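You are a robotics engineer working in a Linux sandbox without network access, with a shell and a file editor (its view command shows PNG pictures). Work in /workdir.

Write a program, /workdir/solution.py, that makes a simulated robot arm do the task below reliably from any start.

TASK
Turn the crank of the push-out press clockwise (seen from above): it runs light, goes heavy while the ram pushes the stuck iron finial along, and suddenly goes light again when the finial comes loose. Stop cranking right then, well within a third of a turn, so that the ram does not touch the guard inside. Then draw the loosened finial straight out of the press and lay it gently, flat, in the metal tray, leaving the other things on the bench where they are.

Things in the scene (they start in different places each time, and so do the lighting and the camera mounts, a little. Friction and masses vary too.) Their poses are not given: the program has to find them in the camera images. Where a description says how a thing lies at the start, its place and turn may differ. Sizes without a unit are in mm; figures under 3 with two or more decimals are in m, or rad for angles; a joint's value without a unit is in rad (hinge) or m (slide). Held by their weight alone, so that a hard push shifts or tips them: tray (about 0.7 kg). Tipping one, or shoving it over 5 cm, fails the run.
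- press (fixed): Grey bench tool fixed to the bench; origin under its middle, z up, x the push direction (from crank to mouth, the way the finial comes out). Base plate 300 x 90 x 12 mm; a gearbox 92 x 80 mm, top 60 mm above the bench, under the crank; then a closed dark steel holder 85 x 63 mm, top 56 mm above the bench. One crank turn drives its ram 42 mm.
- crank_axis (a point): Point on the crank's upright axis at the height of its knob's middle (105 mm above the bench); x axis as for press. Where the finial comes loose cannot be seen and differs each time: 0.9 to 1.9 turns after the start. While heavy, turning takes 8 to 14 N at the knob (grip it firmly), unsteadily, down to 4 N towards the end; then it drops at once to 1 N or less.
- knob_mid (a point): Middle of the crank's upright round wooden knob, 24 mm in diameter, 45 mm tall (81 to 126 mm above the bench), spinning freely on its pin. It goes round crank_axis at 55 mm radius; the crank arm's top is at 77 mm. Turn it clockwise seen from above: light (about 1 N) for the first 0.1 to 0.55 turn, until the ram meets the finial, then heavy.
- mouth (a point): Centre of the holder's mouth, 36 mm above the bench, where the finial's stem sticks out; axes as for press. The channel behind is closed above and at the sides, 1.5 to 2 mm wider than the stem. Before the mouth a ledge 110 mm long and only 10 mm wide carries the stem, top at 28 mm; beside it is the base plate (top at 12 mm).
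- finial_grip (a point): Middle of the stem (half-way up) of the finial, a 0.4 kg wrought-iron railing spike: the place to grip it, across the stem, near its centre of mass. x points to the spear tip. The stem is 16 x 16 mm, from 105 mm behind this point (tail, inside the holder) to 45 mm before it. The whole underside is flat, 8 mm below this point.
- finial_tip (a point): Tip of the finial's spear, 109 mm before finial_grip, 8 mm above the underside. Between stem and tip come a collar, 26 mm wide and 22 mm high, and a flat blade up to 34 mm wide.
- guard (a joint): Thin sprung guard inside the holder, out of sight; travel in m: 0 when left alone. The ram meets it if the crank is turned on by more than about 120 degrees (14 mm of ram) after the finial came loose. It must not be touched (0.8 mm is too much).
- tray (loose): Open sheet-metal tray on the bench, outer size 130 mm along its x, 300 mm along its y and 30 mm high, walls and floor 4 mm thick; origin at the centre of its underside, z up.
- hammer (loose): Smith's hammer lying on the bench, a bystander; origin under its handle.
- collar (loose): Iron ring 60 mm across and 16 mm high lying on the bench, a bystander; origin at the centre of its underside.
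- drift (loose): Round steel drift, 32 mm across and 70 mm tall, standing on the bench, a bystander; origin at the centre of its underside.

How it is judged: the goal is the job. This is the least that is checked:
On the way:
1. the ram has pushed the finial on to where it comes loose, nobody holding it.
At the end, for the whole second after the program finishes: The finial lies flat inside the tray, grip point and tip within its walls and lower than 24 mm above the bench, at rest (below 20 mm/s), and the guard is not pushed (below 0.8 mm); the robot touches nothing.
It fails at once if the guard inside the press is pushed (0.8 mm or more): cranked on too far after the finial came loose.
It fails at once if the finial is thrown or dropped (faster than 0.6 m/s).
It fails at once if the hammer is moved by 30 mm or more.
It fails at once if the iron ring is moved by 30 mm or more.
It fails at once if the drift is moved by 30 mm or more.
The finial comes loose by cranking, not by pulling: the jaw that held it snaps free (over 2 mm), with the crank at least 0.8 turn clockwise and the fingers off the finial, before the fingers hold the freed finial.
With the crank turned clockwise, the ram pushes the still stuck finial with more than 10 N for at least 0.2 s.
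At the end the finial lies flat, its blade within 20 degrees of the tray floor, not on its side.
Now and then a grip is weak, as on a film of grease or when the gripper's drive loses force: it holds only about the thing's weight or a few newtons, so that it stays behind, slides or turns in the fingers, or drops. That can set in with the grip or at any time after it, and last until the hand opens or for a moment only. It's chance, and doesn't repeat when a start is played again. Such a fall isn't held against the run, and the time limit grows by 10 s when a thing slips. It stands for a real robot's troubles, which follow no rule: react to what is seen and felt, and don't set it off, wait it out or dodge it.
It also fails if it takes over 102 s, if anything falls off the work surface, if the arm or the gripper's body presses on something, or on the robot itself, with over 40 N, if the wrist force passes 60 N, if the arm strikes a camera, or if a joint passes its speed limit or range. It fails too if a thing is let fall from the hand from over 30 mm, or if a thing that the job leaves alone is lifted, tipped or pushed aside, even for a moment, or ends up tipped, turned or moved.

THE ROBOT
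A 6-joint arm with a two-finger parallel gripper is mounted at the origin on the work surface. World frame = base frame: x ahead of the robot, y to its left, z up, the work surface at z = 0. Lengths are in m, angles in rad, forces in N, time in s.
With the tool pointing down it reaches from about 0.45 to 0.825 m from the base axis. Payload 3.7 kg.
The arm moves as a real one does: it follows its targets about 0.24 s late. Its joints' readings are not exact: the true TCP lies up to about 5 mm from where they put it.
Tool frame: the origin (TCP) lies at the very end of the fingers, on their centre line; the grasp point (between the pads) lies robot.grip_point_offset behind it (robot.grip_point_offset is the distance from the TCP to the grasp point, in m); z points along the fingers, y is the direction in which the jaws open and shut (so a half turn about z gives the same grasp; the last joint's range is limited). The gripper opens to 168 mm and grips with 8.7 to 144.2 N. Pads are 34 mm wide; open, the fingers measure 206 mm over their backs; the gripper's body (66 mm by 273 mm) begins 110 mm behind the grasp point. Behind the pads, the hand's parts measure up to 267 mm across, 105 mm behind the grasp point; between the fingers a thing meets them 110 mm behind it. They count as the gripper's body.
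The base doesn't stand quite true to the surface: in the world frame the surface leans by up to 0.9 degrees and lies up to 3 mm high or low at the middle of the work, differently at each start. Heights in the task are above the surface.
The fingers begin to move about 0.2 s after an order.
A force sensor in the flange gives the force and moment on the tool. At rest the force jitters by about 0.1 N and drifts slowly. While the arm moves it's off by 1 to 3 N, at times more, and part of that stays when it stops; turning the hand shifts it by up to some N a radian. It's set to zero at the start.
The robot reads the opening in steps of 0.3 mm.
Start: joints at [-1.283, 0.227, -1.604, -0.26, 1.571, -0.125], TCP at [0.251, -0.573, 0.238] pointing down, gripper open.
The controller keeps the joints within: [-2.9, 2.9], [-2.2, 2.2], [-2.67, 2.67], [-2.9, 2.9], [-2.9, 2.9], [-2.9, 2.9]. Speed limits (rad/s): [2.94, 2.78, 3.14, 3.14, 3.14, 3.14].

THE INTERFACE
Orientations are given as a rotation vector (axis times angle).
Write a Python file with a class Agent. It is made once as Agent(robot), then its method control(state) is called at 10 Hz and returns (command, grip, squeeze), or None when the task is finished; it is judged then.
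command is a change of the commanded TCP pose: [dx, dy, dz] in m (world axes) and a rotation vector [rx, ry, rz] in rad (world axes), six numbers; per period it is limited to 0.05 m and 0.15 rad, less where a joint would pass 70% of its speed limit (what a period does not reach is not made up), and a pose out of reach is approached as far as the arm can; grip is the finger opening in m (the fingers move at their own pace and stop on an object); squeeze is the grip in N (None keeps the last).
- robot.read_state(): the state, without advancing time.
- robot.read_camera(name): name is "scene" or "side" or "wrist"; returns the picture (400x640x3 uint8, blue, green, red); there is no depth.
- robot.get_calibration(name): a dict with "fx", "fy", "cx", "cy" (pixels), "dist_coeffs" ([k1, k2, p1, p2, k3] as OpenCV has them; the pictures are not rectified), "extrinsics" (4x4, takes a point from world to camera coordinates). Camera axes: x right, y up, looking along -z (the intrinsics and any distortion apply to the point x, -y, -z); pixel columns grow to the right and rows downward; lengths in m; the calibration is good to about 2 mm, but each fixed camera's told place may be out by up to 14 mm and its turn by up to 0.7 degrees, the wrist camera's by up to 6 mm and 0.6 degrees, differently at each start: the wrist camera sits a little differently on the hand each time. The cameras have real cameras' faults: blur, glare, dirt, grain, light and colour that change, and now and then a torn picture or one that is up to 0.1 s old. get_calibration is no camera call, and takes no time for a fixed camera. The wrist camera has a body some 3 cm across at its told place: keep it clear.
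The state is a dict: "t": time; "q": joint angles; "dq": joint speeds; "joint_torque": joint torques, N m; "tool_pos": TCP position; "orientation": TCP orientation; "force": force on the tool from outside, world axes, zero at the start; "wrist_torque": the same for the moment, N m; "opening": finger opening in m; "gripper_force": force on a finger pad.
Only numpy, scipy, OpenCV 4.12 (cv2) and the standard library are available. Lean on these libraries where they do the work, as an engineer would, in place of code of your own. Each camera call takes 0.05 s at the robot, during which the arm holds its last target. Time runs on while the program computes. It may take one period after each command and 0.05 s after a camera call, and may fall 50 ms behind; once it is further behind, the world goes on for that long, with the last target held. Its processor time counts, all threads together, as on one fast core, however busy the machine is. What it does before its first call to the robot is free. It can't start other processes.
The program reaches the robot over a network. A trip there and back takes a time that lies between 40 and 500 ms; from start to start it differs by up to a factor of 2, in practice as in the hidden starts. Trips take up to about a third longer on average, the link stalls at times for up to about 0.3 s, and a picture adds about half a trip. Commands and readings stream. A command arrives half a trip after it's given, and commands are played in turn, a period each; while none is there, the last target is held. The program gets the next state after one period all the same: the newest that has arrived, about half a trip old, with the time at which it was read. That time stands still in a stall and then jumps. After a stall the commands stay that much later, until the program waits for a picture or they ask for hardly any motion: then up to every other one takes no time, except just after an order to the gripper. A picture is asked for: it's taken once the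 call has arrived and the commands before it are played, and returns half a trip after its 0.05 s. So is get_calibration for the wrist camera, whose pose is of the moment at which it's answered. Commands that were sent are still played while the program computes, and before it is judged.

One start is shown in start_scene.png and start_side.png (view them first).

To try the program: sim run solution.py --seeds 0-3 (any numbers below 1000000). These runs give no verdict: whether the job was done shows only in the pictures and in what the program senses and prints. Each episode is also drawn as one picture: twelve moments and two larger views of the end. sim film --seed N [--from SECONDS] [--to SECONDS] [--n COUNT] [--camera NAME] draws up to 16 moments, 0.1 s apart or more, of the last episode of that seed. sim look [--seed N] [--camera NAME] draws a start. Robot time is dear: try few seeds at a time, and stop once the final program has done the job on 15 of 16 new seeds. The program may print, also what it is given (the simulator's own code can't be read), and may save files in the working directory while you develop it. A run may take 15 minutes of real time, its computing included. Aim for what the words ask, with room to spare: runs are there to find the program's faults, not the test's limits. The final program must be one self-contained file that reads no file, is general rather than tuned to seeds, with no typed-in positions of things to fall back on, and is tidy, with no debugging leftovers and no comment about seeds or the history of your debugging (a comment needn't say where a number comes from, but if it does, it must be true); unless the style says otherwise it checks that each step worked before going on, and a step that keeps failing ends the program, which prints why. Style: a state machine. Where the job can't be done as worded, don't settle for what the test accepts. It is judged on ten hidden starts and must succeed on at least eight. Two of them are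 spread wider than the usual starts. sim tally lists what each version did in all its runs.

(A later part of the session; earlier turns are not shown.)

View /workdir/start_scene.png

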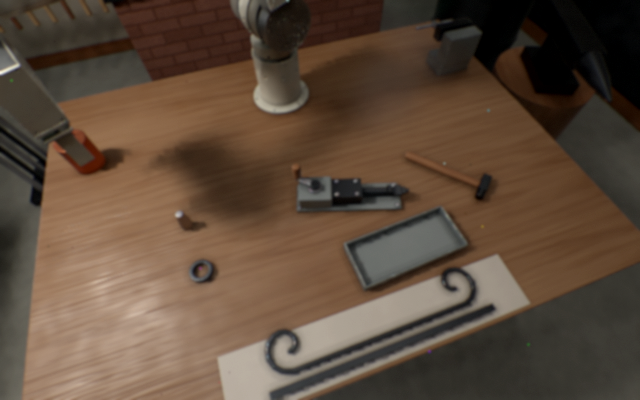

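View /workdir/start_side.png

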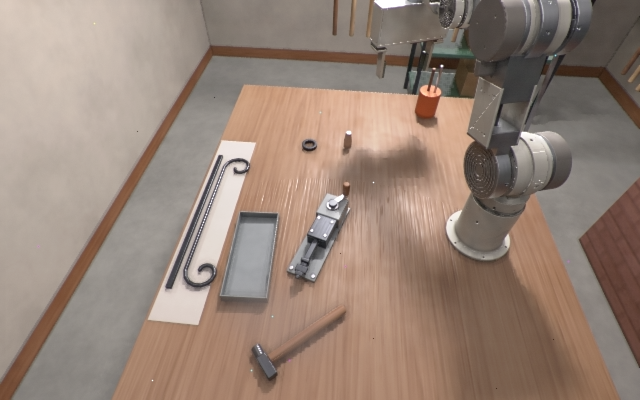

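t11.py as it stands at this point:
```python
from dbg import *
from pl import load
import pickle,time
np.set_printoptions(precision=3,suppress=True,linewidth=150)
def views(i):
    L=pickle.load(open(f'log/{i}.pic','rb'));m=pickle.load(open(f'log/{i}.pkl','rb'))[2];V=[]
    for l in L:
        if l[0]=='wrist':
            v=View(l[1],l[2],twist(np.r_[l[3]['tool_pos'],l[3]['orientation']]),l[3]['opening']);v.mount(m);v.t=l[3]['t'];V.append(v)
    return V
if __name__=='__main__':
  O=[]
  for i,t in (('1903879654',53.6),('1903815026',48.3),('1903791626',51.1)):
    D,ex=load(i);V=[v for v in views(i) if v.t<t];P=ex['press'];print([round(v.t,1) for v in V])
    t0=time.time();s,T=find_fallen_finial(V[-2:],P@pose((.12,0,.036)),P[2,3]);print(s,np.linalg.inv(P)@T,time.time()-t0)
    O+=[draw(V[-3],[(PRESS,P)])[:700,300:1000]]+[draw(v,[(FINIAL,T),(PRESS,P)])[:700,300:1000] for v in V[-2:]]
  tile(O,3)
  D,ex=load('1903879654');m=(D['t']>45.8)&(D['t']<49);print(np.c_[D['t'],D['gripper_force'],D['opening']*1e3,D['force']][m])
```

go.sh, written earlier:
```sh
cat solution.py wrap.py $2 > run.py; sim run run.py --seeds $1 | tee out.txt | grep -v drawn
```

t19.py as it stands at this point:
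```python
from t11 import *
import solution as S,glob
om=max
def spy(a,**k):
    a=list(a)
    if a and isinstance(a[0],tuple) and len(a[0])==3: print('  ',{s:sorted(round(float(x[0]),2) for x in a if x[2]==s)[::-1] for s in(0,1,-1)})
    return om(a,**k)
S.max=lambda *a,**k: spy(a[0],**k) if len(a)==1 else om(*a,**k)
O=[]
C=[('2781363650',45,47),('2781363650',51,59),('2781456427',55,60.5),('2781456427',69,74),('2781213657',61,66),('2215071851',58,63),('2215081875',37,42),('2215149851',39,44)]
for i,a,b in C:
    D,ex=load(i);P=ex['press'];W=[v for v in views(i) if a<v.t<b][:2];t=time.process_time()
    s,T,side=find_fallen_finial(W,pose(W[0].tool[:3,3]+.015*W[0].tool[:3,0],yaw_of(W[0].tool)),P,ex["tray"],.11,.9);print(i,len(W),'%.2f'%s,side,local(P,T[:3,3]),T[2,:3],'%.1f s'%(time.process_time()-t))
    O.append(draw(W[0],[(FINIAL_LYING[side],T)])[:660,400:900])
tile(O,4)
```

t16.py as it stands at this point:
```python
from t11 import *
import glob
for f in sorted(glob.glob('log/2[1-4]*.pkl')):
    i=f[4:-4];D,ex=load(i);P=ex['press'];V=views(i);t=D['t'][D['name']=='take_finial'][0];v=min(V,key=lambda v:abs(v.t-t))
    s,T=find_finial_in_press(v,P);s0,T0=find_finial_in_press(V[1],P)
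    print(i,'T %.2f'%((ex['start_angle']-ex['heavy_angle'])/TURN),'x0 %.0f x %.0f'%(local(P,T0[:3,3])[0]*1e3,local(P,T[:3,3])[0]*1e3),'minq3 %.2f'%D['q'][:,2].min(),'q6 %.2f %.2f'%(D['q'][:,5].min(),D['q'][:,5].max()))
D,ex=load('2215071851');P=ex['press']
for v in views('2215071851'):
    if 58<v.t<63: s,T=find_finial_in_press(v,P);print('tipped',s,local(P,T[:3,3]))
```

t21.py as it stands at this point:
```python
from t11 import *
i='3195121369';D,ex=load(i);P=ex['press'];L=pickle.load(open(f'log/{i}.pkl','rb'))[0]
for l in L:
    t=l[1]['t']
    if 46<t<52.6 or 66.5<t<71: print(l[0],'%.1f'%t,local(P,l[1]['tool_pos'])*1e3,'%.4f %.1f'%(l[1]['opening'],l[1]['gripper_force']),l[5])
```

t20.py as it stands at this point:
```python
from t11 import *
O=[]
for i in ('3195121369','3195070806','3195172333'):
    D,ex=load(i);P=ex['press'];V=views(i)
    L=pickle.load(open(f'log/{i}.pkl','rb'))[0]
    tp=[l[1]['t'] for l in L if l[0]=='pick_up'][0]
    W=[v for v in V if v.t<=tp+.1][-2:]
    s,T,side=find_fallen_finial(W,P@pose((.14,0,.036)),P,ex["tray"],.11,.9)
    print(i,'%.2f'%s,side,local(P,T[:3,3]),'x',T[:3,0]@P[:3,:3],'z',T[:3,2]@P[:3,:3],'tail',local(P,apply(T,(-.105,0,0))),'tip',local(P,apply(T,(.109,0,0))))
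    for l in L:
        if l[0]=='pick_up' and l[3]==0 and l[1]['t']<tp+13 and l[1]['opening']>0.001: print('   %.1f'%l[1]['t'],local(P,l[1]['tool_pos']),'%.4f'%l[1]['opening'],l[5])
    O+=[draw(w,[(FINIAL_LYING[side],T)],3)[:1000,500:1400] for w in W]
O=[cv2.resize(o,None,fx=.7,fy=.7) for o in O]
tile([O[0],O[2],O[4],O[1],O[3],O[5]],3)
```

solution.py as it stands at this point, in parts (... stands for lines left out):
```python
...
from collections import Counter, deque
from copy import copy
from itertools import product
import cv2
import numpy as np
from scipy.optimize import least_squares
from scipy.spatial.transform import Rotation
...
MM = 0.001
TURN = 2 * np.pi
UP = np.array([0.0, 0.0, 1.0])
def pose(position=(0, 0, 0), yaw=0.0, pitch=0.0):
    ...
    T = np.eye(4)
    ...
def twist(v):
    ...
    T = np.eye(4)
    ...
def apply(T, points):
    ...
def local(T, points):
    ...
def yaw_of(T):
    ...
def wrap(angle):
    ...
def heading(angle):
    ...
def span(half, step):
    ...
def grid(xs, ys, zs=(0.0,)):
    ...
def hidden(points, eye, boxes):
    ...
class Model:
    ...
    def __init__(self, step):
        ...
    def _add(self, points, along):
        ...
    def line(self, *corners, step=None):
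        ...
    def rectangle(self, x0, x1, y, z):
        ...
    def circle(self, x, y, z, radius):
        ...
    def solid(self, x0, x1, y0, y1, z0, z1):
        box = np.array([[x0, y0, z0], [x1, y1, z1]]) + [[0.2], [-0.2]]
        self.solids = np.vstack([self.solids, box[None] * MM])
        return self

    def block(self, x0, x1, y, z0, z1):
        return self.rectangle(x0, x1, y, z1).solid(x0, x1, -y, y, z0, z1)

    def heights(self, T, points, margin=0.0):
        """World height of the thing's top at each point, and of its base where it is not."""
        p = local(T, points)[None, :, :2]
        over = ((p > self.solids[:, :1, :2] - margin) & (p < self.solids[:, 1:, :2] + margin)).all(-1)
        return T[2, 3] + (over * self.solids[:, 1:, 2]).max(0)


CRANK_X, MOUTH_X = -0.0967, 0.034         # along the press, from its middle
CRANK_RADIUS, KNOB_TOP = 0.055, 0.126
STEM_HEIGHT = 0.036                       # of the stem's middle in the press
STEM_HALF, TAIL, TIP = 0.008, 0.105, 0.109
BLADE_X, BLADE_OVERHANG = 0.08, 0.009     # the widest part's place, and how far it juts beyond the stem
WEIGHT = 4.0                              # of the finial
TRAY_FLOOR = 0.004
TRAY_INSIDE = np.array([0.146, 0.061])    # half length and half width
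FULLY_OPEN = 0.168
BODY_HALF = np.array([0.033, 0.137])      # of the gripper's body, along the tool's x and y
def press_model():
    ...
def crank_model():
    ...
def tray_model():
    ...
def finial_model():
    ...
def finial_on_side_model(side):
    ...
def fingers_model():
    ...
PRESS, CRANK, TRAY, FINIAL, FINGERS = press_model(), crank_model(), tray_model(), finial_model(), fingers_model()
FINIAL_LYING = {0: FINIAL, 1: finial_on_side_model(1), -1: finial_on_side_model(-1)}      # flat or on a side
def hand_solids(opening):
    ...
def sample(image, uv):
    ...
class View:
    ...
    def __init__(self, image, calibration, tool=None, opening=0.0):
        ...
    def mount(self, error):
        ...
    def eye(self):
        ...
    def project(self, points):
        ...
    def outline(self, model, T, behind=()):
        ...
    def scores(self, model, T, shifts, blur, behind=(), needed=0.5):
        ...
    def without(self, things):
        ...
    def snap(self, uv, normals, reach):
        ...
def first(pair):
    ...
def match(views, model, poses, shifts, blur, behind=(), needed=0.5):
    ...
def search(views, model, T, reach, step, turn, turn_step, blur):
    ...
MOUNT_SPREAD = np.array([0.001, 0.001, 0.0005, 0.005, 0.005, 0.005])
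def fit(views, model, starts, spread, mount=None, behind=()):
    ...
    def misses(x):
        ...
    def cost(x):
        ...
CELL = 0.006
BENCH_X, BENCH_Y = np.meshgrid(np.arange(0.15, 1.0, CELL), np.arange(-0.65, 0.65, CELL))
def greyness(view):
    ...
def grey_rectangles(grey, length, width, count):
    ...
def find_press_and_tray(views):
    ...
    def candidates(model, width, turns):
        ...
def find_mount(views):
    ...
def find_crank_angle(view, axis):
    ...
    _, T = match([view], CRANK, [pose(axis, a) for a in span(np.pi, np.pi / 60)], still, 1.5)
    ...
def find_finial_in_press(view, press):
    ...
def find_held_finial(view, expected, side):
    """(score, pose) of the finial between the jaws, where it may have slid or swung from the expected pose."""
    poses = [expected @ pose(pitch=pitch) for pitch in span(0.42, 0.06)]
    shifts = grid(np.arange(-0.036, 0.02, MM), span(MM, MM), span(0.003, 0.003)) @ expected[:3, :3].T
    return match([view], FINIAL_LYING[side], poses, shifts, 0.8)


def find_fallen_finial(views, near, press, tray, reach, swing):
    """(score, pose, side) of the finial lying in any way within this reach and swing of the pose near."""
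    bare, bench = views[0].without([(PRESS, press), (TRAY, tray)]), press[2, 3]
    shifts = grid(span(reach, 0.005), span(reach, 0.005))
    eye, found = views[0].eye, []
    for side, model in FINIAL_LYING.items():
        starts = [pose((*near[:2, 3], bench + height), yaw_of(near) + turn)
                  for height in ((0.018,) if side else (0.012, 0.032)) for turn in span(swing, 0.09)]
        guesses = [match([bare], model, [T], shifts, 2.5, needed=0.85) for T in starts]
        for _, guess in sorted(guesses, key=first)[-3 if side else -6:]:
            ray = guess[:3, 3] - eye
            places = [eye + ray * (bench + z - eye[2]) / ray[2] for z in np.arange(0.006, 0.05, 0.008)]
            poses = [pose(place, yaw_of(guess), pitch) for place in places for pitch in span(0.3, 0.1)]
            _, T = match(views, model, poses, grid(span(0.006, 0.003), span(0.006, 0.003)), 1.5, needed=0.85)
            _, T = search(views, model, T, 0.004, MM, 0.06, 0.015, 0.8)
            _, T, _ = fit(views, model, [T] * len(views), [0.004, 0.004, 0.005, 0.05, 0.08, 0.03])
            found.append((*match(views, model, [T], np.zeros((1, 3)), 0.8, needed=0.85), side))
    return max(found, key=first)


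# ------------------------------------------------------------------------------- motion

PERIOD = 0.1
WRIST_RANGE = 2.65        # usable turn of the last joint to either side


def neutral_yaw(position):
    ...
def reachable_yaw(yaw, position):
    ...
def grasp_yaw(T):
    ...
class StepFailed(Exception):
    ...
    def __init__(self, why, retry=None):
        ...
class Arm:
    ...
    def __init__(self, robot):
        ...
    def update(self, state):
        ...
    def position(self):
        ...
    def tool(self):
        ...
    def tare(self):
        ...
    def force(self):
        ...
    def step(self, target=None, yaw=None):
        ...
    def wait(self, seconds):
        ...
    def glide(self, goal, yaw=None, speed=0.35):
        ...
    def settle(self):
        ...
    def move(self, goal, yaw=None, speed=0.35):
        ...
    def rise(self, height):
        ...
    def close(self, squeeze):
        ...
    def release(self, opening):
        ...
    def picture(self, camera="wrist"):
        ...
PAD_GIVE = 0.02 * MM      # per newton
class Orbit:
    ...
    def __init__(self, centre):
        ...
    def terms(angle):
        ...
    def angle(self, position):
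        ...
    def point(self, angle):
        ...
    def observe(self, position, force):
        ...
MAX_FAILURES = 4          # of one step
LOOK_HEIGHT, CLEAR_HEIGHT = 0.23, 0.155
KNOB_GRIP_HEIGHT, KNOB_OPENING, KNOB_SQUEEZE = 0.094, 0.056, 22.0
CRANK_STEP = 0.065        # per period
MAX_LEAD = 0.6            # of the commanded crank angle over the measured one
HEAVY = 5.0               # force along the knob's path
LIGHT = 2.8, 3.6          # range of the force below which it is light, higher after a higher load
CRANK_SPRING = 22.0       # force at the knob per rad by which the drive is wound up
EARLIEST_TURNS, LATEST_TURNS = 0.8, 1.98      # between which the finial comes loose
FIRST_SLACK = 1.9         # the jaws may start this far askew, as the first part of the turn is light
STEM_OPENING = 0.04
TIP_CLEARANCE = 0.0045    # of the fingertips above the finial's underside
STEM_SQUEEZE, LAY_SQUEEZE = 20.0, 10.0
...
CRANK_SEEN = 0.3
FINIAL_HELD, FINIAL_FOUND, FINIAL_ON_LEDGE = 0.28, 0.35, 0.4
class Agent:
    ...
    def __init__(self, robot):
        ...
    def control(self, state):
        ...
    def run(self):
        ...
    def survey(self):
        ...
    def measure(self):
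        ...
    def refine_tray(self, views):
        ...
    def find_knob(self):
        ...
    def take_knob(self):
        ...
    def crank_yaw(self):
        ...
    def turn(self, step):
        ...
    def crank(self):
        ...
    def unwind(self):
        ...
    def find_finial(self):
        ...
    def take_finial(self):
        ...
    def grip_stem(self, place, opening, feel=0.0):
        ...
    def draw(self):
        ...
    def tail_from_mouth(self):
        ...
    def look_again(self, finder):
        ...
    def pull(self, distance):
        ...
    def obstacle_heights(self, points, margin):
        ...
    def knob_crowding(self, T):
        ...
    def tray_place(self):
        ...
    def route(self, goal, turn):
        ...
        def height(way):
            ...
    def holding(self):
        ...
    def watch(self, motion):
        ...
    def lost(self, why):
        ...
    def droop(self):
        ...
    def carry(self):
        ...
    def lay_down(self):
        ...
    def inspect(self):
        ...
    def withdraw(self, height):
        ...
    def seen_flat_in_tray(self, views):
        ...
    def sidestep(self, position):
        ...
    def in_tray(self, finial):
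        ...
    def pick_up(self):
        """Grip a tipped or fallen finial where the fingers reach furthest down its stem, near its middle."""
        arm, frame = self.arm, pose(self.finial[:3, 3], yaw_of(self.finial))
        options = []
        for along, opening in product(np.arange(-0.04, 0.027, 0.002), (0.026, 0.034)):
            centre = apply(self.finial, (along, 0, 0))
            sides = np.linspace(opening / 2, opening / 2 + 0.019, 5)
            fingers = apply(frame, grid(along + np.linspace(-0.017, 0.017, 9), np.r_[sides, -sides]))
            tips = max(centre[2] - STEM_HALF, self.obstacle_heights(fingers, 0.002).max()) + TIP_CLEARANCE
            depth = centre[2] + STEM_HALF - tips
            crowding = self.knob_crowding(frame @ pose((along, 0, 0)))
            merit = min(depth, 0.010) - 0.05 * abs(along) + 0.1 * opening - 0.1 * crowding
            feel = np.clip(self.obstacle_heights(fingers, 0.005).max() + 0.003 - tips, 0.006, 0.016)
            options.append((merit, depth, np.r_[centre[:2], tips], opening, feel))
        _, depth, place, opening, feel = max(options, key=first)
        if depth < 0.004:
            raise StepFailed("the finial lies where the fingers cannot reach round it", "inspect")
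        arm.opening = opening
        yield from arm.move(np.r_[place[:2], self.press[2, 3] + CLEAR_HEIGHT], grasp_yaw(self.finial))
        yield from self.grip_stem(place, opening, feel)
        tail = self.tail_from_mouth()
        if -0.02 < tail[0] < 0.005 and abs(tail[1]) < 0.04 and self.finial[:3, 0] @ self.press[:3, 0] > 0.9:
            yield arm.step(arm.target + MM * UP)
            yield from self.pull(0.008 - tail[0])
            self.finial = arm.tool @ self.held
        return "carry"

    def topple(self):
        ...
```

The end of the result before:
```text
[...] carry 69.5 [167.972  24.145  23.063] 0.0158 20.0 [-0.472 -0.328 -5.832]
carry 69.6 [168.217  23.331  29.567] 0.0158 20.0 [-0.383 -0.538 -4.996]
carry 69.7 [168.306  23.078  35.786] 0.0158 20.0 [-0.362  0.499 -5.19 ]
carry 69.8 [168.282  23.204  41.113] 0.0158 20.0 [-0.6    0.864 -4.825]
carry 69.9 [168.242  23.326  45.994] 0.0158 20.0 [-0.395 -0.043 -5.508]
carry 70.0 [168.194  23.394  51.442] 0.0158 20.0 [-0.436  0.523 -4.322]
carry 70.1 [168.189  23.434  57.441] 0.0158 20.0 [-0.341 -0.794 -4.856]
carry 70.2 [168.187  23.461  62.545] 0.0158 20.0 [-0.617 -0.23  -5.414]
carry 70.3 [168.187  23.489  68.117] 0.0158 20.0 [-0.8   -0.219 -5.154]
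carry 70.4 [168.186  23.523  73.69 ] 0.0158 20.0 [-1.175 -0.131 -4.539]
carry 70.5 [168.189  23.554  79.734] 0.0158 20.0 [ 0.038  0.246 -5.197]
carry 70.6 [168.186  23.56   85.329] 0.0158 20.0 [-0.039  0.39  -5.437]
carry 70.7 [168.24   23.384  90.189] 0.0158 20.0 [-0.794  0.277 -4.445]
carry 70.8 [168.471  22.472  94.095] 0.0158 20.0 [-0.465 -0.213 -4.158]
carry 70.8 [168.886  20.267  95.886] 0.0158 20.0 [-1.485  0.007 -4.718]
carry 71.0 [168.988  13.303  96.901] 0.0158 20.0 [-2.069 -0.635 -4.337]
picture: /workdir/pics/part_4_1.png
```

```bash
cd /workdir && cp solution.py sol_before_rest.py && cat > e.py <<'E'
exec(open('ed.py').read())
between('def find_fallen_finial(','# ------------------------------------------------------------------------------- motion','''def resting(T, side, things, balance):
    """The pose at T's place and yaw in which the finial rests on the (model, pose) things or the bench.

    It is the highest straight line between two supports, one to either side of the point of balance.
    """
    x = np.linspace(-TAIL, TIP, 54)
    axis = apply(pose(T[:3, 3], yaw_of(T)), grid(x, [0]))
    ground = np.max([model.heights(place, axis, below=STEM_HEIGHT) for model, place in things], 0)
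    z = ground + STEM_HALF + BLADE_OVERHANG * abs(side) * (np.abs(x - BLADE_X) < 0.01)
    back, front = (i.ravel() for i in np.meshgrid(np.flatnonzero(x < balance), np.flatnonzero(x >= balance)))
    slope = (z[front] - z[back]) / (x[front] - x[back])
    middle = z[back] - slope * x[back]
    best = np.argmax(middle + slope * balance)
    return pose((*T[:2, 3], middle[best]), yaw_of(T), -np.arctan(slope[best]))


def find_fallen_finial(views, near, press, tray, reach, swing):
    """(score, pose, side) of the finial lying in any way within this reach and swing of the pose near."""
    things = (PRESS, press), (TRAY, tray)
    bare, bench = views[0].without(things), press[2, 3]
    shifts, nearby = grid(span(reach, 0.005), span(reach, 0.005)), grid(span(0.006, 0.003), span(0.006, 0.003))
    eye, found = views[0].eye, []
    for side, model in FINIAL_LYING.items():
        starts = [pose((*near[:2, 3], bench + height), yaw_of(near) + turn)
                  for height in ((0.018,) if side else (0.012, 0.032)) for turn in span(swing, 0.09)]
        guesses = [match([bare], model, [T], shifts, 2.5, needed=0.85) for T in starts]
        for _, guess in sorted(guesses, key=first)[-3 if side else -6:]:
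            ray = guess[:3, 3] - eye
            places = [eye + ray * (bench + z - eye[2]) / ray[2] for z in np.arange(0.006, 0.05, 0.012)]
            poses = [resting(pose(place, yaw_of(guess) + turn), side, things, balance)
                     for place, turn, balance in product(places, span(0.04, 0.04), (-0.007, 0.007))]
            _, T = match(views, model, poses, nearby, 1.5, needed=0.85)
            _, T = search(views, model, T, 0.004, MM, 0.045, 0.015, 0.8)
            T = resting(T, side, things, 0.007 * np.sign(-T[2, 0]))
            _, T, _ = fit(views, model, [T] * len(views), [0.004, 0.004, 0.001, 0.05, 0.01, 0.03])
            found.append((*match(views, model, [T], np.zeros((1, 3)), 0.8, needed=0.85), side))
    return max(found, key=first)


''')
rep('''    def heights(self, T, points, margin=0.0):
        """World height of the thing's top at each point, and of its base where it is not."""
''','''    def heights(self, T, points, margin=0.0, below=np.inf):
        """World height of the top of the thing's parts (lower than below) at each point, else of its base."""
''')
rep('''        return T[2, 3] + (over * self.solids[:, 1:, 2]).max(0)''','''        tops = self.solids[:, 1:, 2]
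        return T[2, 3] + (over * (tops < below) * tops).max(0)''')
save()
E
python3 e.py
cat > t22.py <<'E'
from t11 import *
import solution as S,sol_before_rest as B,glob,sys
O=[]
C=[('2781363650',45,47),('2781363650',51,59),('2781456427',55,60.5),('2781456427',69,74),('2781213657',61,66),('2215071851',58,63),('2215081875',37,42),('2215149851',39,44),('3195121369',36.5,39.5),('3195070806',37.6,41),('3195172333',43,46.3),('3195172333',55.8,59.5)]
for i,a,b in C:
    D,ex=load(i);P=ex['press'];W=[v for v in views(i) if a<v.t<b][:2];print(i,len(W))
    for M in (B,S):
        t=time.process_time()
        s,T,side=M.find_fallen_finial(W,pose(W[0].tool[:3,3]+.015*W[0].tool[:3,0],yaw_of(W[0].tool)),P,ex["tray"],.11,.9);print('   %.2f'%s,side,local(P,T[:3,3]),T[2,:3],'%.1f s'%(time.process_time()-t))
    O.append(draw(W[0],[(FINIAL_LYING[side],T)])[:660,400:900])
tile(O,4)
E
python3 t22.py
```

View /workdir/m.png

```text
2781363650 1
   0.68 1 [0.144 0.022 0.006] [0.158 0.077 0.984] 4.5 s
   0.61 1 [0.142 0.021 0.019] [0.007 0.088 0.996] 4.5 s
2781363650 2
   0.61 1 [0.141 0.02  0.042] [-0.134  0.054  0.989] 4.0 s
   0.59 1 [0.142 0.021 0.019] [0.008 0.074 0.997] 4.0 s
2781456427 2
   0.39 0 [ 0.148 -0.213  0.014] [-0.025  0.027  0.999] 4.7 s
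   0.39 0 [ 0.148 -0.214  0.01 ] [-0.011 -0.002  1.   ] 4.7 s
2781456427 2
   0.40 0 [ 0.147 -0.214  0.012] [-0.032  0.036  0.999] 4.9 s
   0.40 0 [ 0.148 -0.214  0.009] [-0.011  0.032  0.999] 4.6 s
2781213657 2
   0.55 0 [0.148 0.001 0.041] [-0.29   0.018  0.957] 4.6 s
   0.52 0 [0.148 0.001 0.036] [-0.247  0.026  0.969] 4.3 s
2215071851 2
   0.54 0 [0.148 0.    0.04 ] [-0.304  0.038  0.952] 4.6 s
   0.52 0 [0.147 0.    0.036] [-0.26   0.057  0.964] 4.7 s
2215081875 2
   0.67 0 [ 0.063 -0.075  0.007] [-0.02  -0.045  0.999] 5.1 s
   0.67 0 [ 0.063 -0.075  0.008] [-0.009 -0.042  0.999] 4.9 s
2215149851 2
   0.63 0 [ 0.175 -0.094  0.018] [0.002 0.02  1.   ] 5.0 s
   0.61 0 [ 0.175 -0.095  0.016] [-0.007  0.018  1.   ] 4.8 s
3195121369 2
   0.57 1 [0.142 0.022 0.012] [0.008 0.097 0.995] 4.1 s
   0.56 1 [0.142 0.022 0.016] [0.023 0.092 0.995] 4.0 s
3195070806 2
   0.50 1 [0.141 0.016 0.042] [-0.148 -0.007  0.989] 4.2 s
   0.48 1 [0.142 0.017 0.02 ] [0.007 0.018 1.   ] 3.8 s
3195172333 2
   0.53 1 [0.141 0.014 0.041] [-0.158 -0.     0.987] 4.0 s
   0.52 1 [0.142 0.016 0.02 ] [0.002 0.032 0.999] 3.9 s
3195172333 1
   0.51 1 [0.141 0.017 0.04 ] [-0.166  0.025  0.986] 4.5 s
   0.50 1 [0.142 0.015 0.02 ] [0.005 0.03  1.   ] 4.5 s
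```

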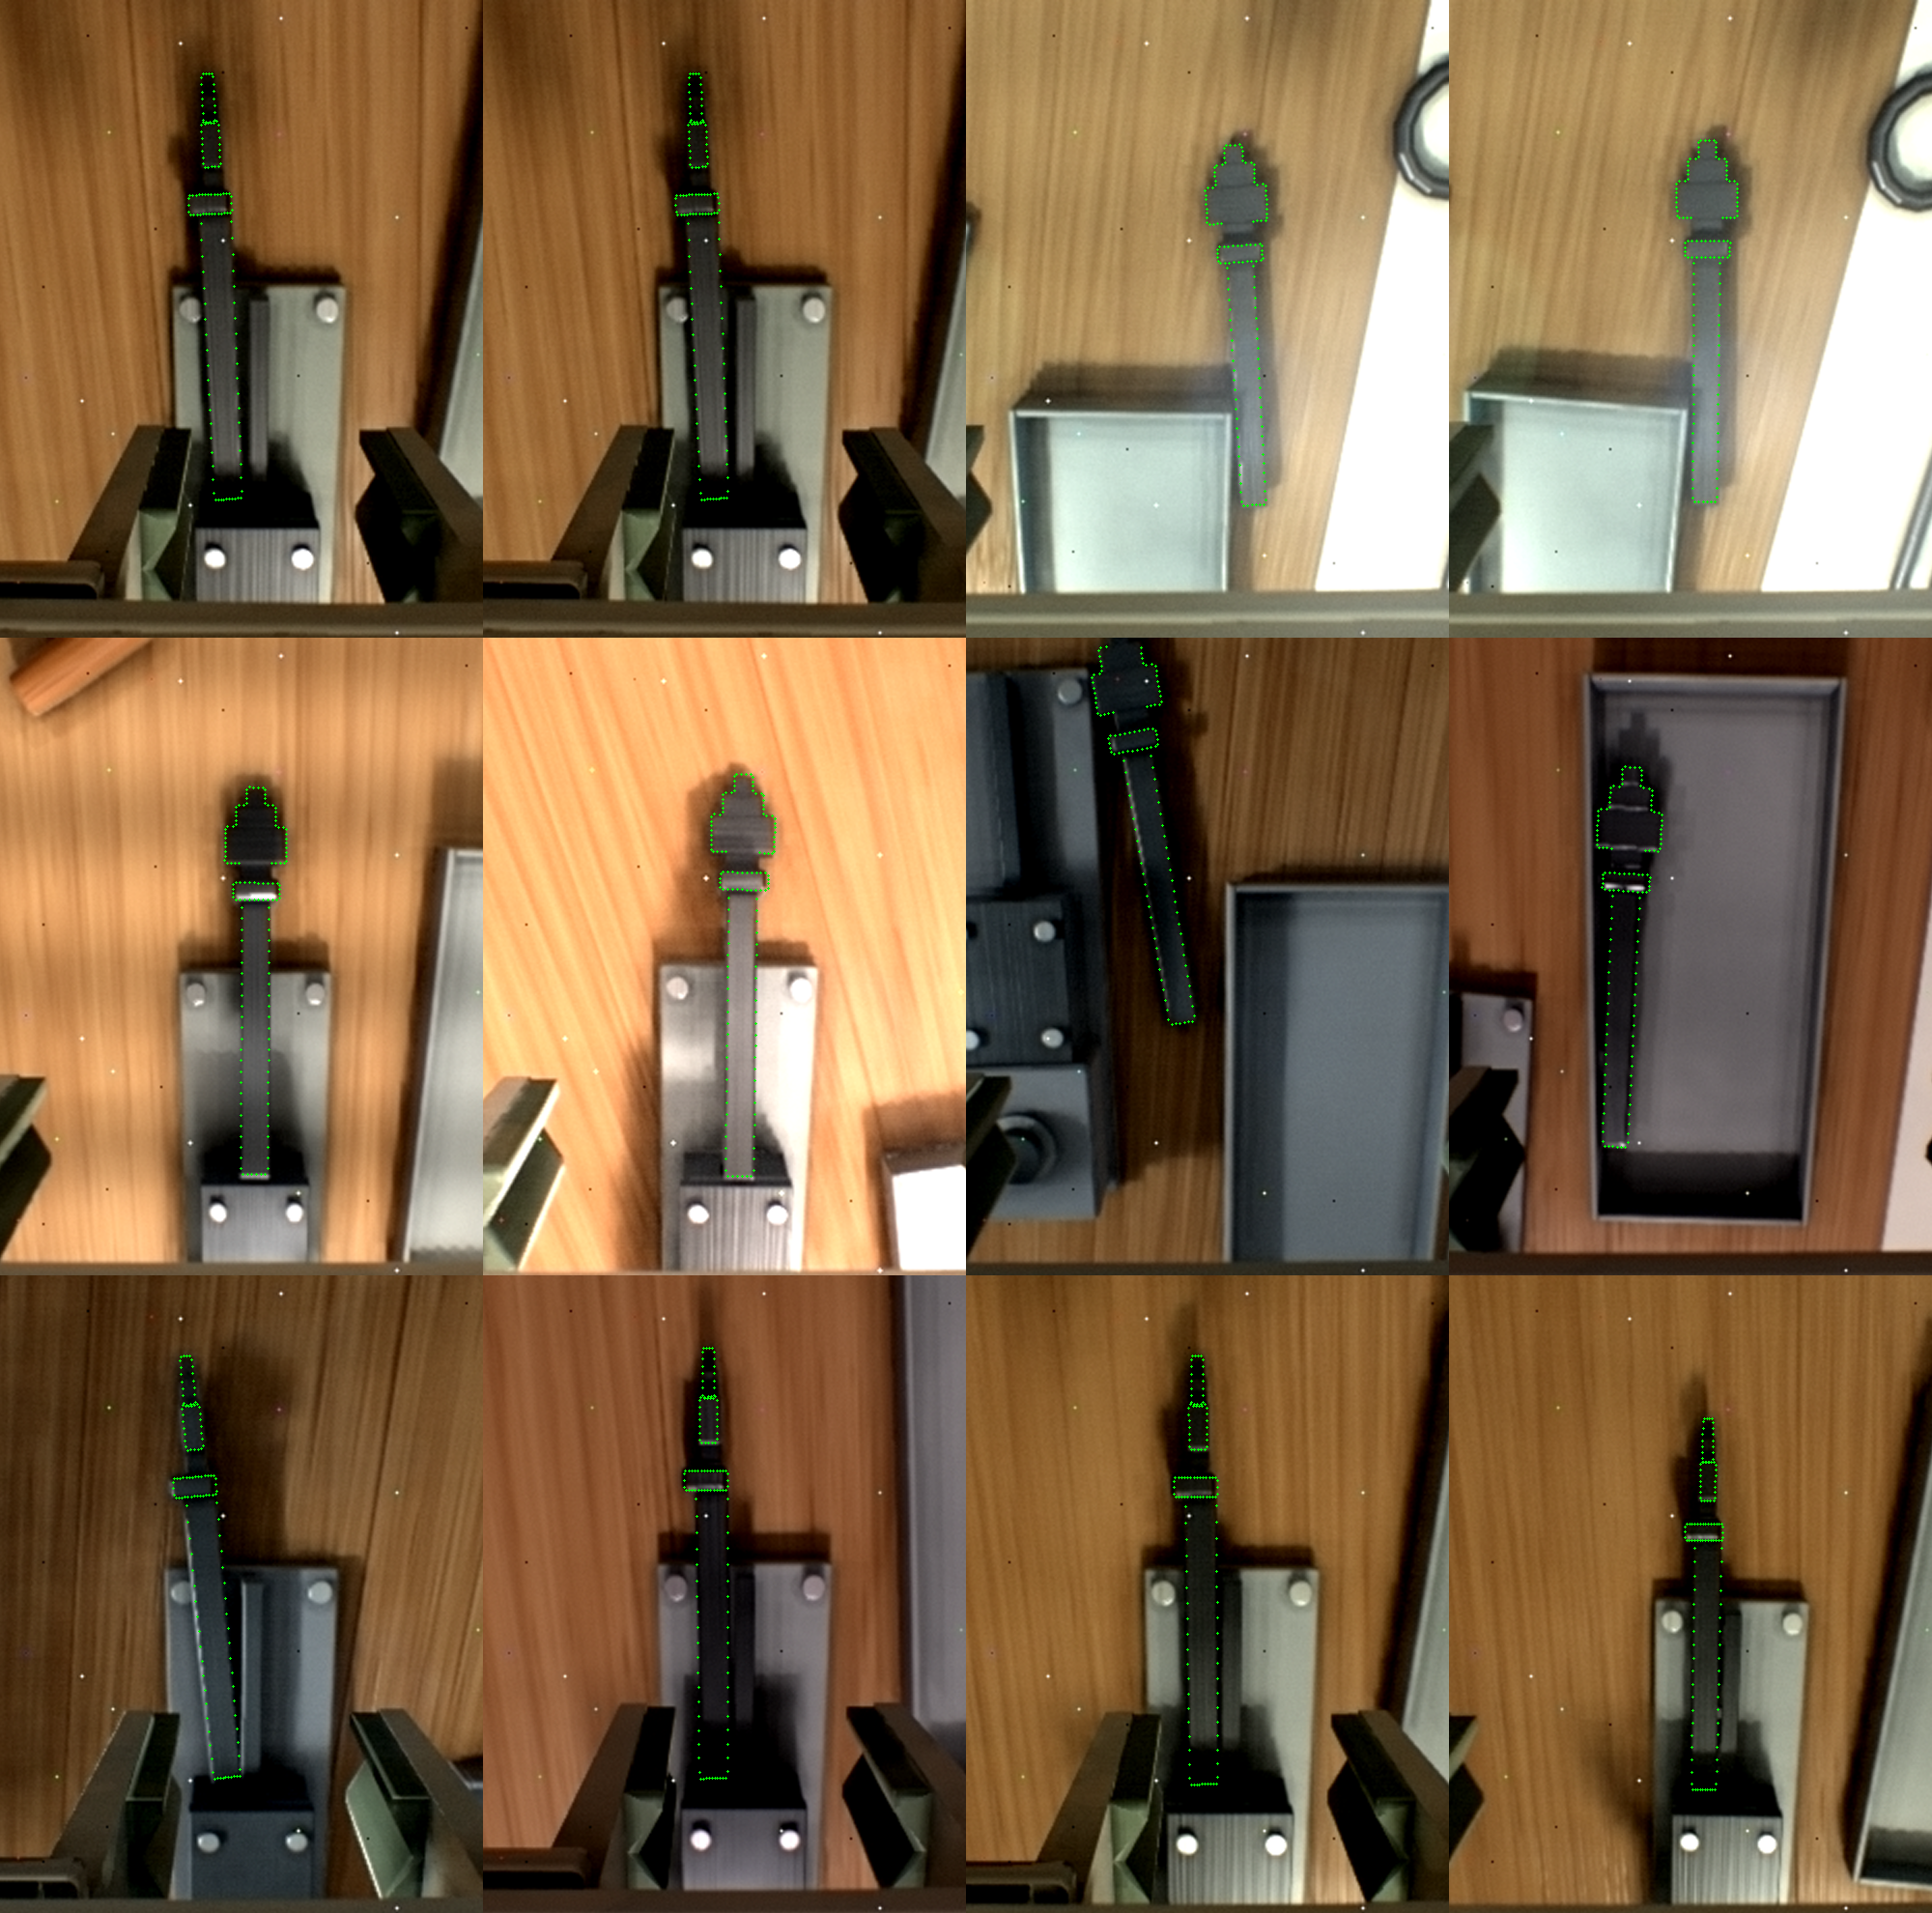

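```bash
cd /workdir && sed -i 's/+ 0.003 - tips, 0.006, 0.016)/+ 0.003 - tips, 0.008, 0.016)/' solution.py && sh go.sh 3,101 inj.py; tail -4 out.txt
```

```text
seed 3: ran (70.0 s, 2.95 s of it while the program computed)
  peaks (forces smoothed over 0.04 s; joint_speed as a share of its limit): {'wrist_N': 24.94, 'joint_speed': 0.46}
  printed:
    <press_and_tray 0.69 1.06> [0.0 survey] LOG 3385608483
    [0.8 measure] <mount [-0.2 -0.5 -0.3]> <crank_angle 0.67> [7.1 take_knob] [11.1 crank] [21.9 find_finial] {turns 1.02 over 25 deg, orbit [-0.6  0.6  0.6]} <finial_in_press 0.62> [27.7 take_finial] !!ROLL [31.2 draw] [35.6 find_finial] <finial_in_press 0.24> find_finial failed: the finial is not seen on the ledge
    [37.5 inspect] <fallen_finial 0.43 side 1> [40.9 pick_up] [52.9 carry] <held_finial 0.48> [56.1 lay_down] [61.0 topple] [65.2 inspect] The finial lies in the tray.
    [68.0 done] 
seed 101: ran (87.03 s, 4.83 s of it while the program computed)
  peaks (forces smoothed over 0.04 s; joint_speed as a share of its limit): {'wrist_N': 28.78, 'joint_speed': 0.43}
  printed:
    <press_and_tray 0.65 1.01> [0.0 survey] LOG 3385605120
    [0.9 measure] <mount [-2.9  0.2 -0.1]> <crank_angle 0.63> [7.4 take_knob] [11.6 crank] [22.1 unwind] [23.4 take_knob] [27.6 crank] [29.4 find_finial] {turns 1.06 over 31 deg, orbit [-1.5  1.2 -1.7]} <finial_in_press 0.57> [33.4 take_finial] !!ROLL [36.9 draw] [41.0 find_finial] <finial_in_press 0.29> find_finial failed: the finial is not seen on the ledge
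    [42.9 inspect] <fallen_finial 0.48 side 1> [46.2 pick_up] [58.4 carry] <held_finial 0.52> [61.9 lay_down] [66.0 topple] [70.2 inspect] <fallen_finial 0.55 side 1> [74.8 topple] [82.4 inspect] The finial lies in the tray.
    [85.2 done] 
2 run
    [85.2 done] 
seed 3 drawn, picture: /workdir/pics/film_63_3.png
seed 101 drawn, picture: /workdir/pics/film_63_101.png
2 run
```

View /workdir/pics/film_63_101.png

```bash
cd /workdir && cat > t23.py <<'E'
from t11 import *
for i in ('3385608483','3385605120'):
  D,ex=load(i);P=ex['tray'];L=pickle.load(open(f'log/{i}.pkl','rb'))[0];print(i)
  for l in L[::2]:
    t=l[1]['t']
    if l[0]=='topple' and t<71: print(l[0],'%.1f'%t,local(P,l[1]['tool_pos'])*1e3,'%.4f %.1f'%(l[1]['opening'],l[1]['gripper_force']),l[5])
E
python3 t23.py
```

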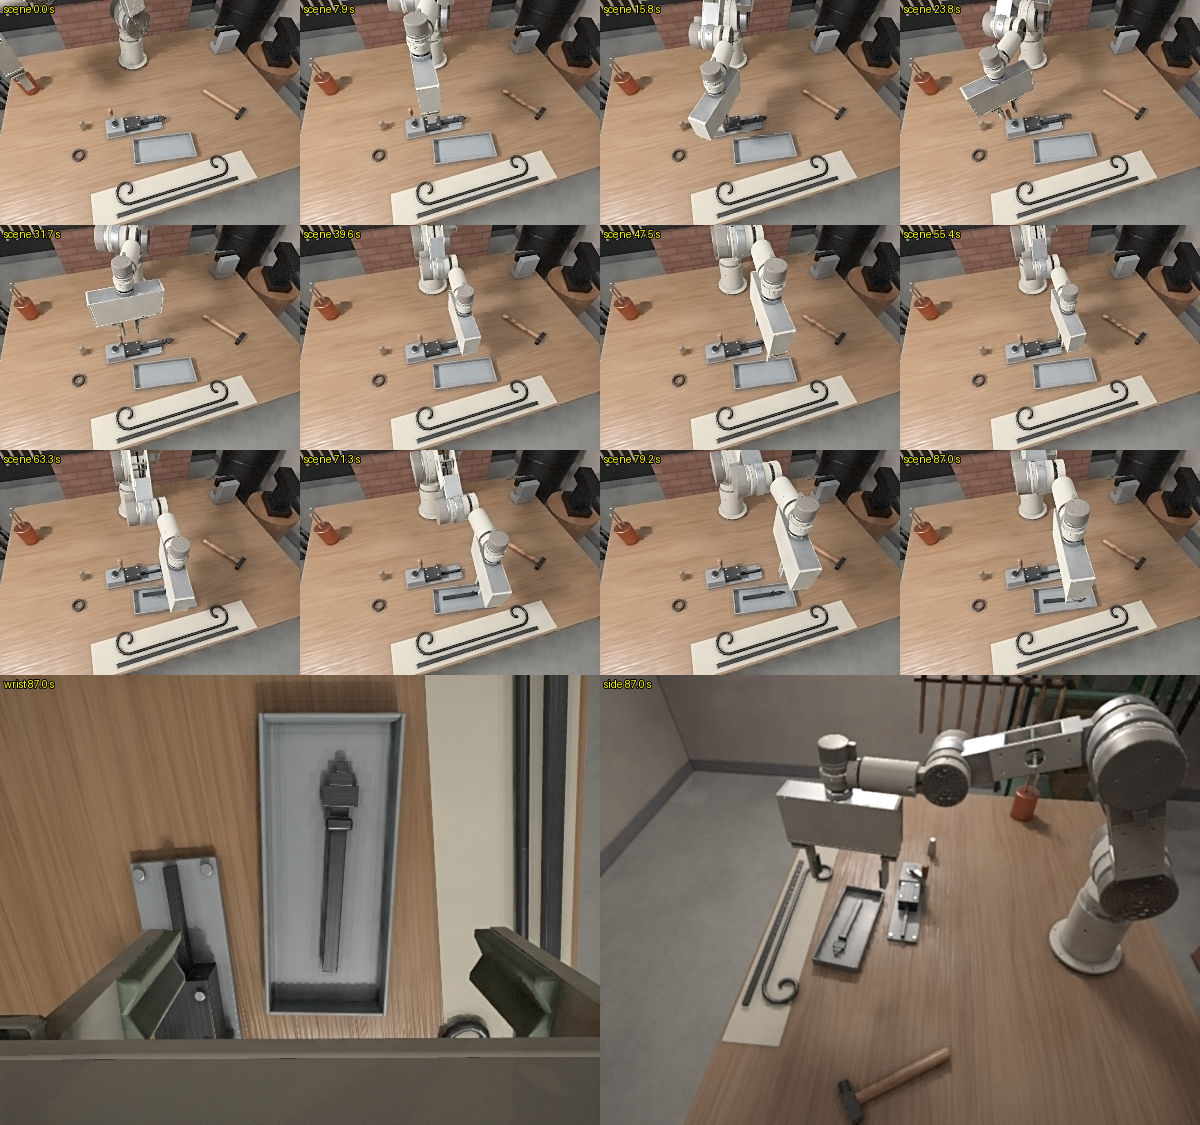

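```text
3385608483
topple 61.1 [23.738  1.907 18.98 ] 0.0158 10.0 [-10.622  -0.197  11.832]
topple 61.4 [23.736  1.314 18.574] 0.0161 10.3 [-12.796   0.049  17.664]
topple 61.5 [23.728  1.698 17.319] 0.0277 0.0 [-0.07  -0.396  0.174]
topple 61.8 [23.727  2.149 16.542] 0.0319 0.0 [0.34  0.365 0.797]
topple 61.9 [23.734  2.224 16.529] 0.0319 0.0 [0.595 0.197 0.625]
topple 62.1 [23.743  3.361 22.318] 0.0319 0.0 [-0.295  0.327 -0.647]
topple 62.3 [23.731  2.332 32.519] 0.0319 0.0 [-0.393  0.411 -0.63 ]
topple 62.6 [25.301  3.142 50.164] 0.0319 0.0 [-0.086 -2.11   0.061]
topple 62.8 [52.587 16.849 59.687] 0.0125 0.0 [-0.141  1.282 -0.012]
topple 63.0 [76.451 29.304 60.19 ] 0.0006 0.0 [-0.6    1.648  0.31 ]
topple 63.1 [77.895 31.356 59.459] 0.0006 0.0 [-0.501  0.174  0.278]
topple 63.4 [78.354 31.655 59.801] 0.0006 0.0 [-0.225 -0.031  0.377]
topple 63.5 [79.045 31.277 60.126] 0.0006 0.0 [-0.215 -0.021  0.476]
topple 63.8 [79.259 31.381 50.71 ] 0.0006 0.0 [ 0.702 -0.012  0.401]
topple 64.0 [79.215 32.216 37.487] 0.0006 0.0 [0.087 0.654 0.16 ]
topple 64.1 [79.429 29.476 33.526] 0.0006 0.0 [ 0.596 -0.084  0.319]
topple 64.3 [79.926 23.027 34.266] 0.0006 0.4 [-0.374 -0.095  0.807]
topple 64.6 [79.921 17.154 33.701] 0.0006 0.1 [-0.556  0.19   0.03 ]
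topple 64.8 [79.642 12.195 33.487] 0.0006 0.0 [-0.412  0.281 -0.267]
topple 64.9 [79.597 10.454 33.346] 0.0006 0.0 [-0.685  0.175  0.044]
topple 65.2 [79.633  9.902 33.684] 0.0006 0.0 [-1.111  0.033  0.337]
3385605120
topple 66.0 [22.327  9.507 24.928] 0.0158 10.0 [-5.732  1.481 10.232]
topple 66.3 [22.372  8.795 24.557] 0.0158 10.3 [-5.909  1.413 14.98 ]
topple 66.5 [22.354  8.682 23.706] 0.0176 0.0 [-0.4    0.397 -2.204]
topple 66.7 [22.278  9.816 21.683] 0.0316 0.0 [ 0.478 -0.091 -0.313]
topple 66.9 [22.268  9.993 21.539] 0.0319 0.0 [ 0.644 -0.382 -0.5  ]
topple 67.1 [22.186 11.225 22.196] 0.0319 0.0 [ 0.431  0.605 -1.414]
topple 67.3 [22.219 10.762 31.656] 0.0319 0.0 [ 0.32   0.111 -1.065]
topple 67.5 [22.238 10.428 42.79 ] 0.0319 0.0 [ 0.37  -0.026 -1.42 ]
topple 67.7 [28.505 11.878 57.653] 0.0301 0.0 [ 1.209 -4.023  1.021]
topple 67.9 [64.468 30.37  59.752] 0.0036 0.0 [-1.007  1.272  0.022]
topple 68.1 [78.758 37.487 59.913] 0.0006 0.0 [-0.173  0.641 -1.015]
topple 68.3 [78.917 38.277 59.626] 0.0006 0.0 [ 0.632 -0.076 -0.412]
topple 68.5 [79.627 38.476 59.974] 0.0006 0.0 [-0.038  0.153 -0.542]
topple 68.7 [80.379 37.549 58.698] 0.0006 0.0 [ 0.419 -0.172  1.235]
topple 68.9 [80.29  38.789 45.547] 0.0006 0.0 [-0.383  0.609 -0.883]
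topple 69.1 [80.578 36.621 39.28 ] 0.0006 0.0 [-0.397  0.122 -0.703]
topple 69.2 [81.03  30.781 40.476] 0.0006 0.0 [-0.259  0.024  0.186]
topple 69.5 [80.677 24.515 40.295] 0.0006 2.1 [-1.325  1.914  3.635]
topple 69.7 [80.737 18.747 40.472] 0.0006 2.8 [-0.255  3.136  5.442]
topple 69.9 [80.759 16.49  40.388] 0.0006 2.6 [0.022 2.78  4.804]
topple 70.0 [80.745 16.181 40.363] 0.0006 2.7 [0.161 3.097 4.765]
```

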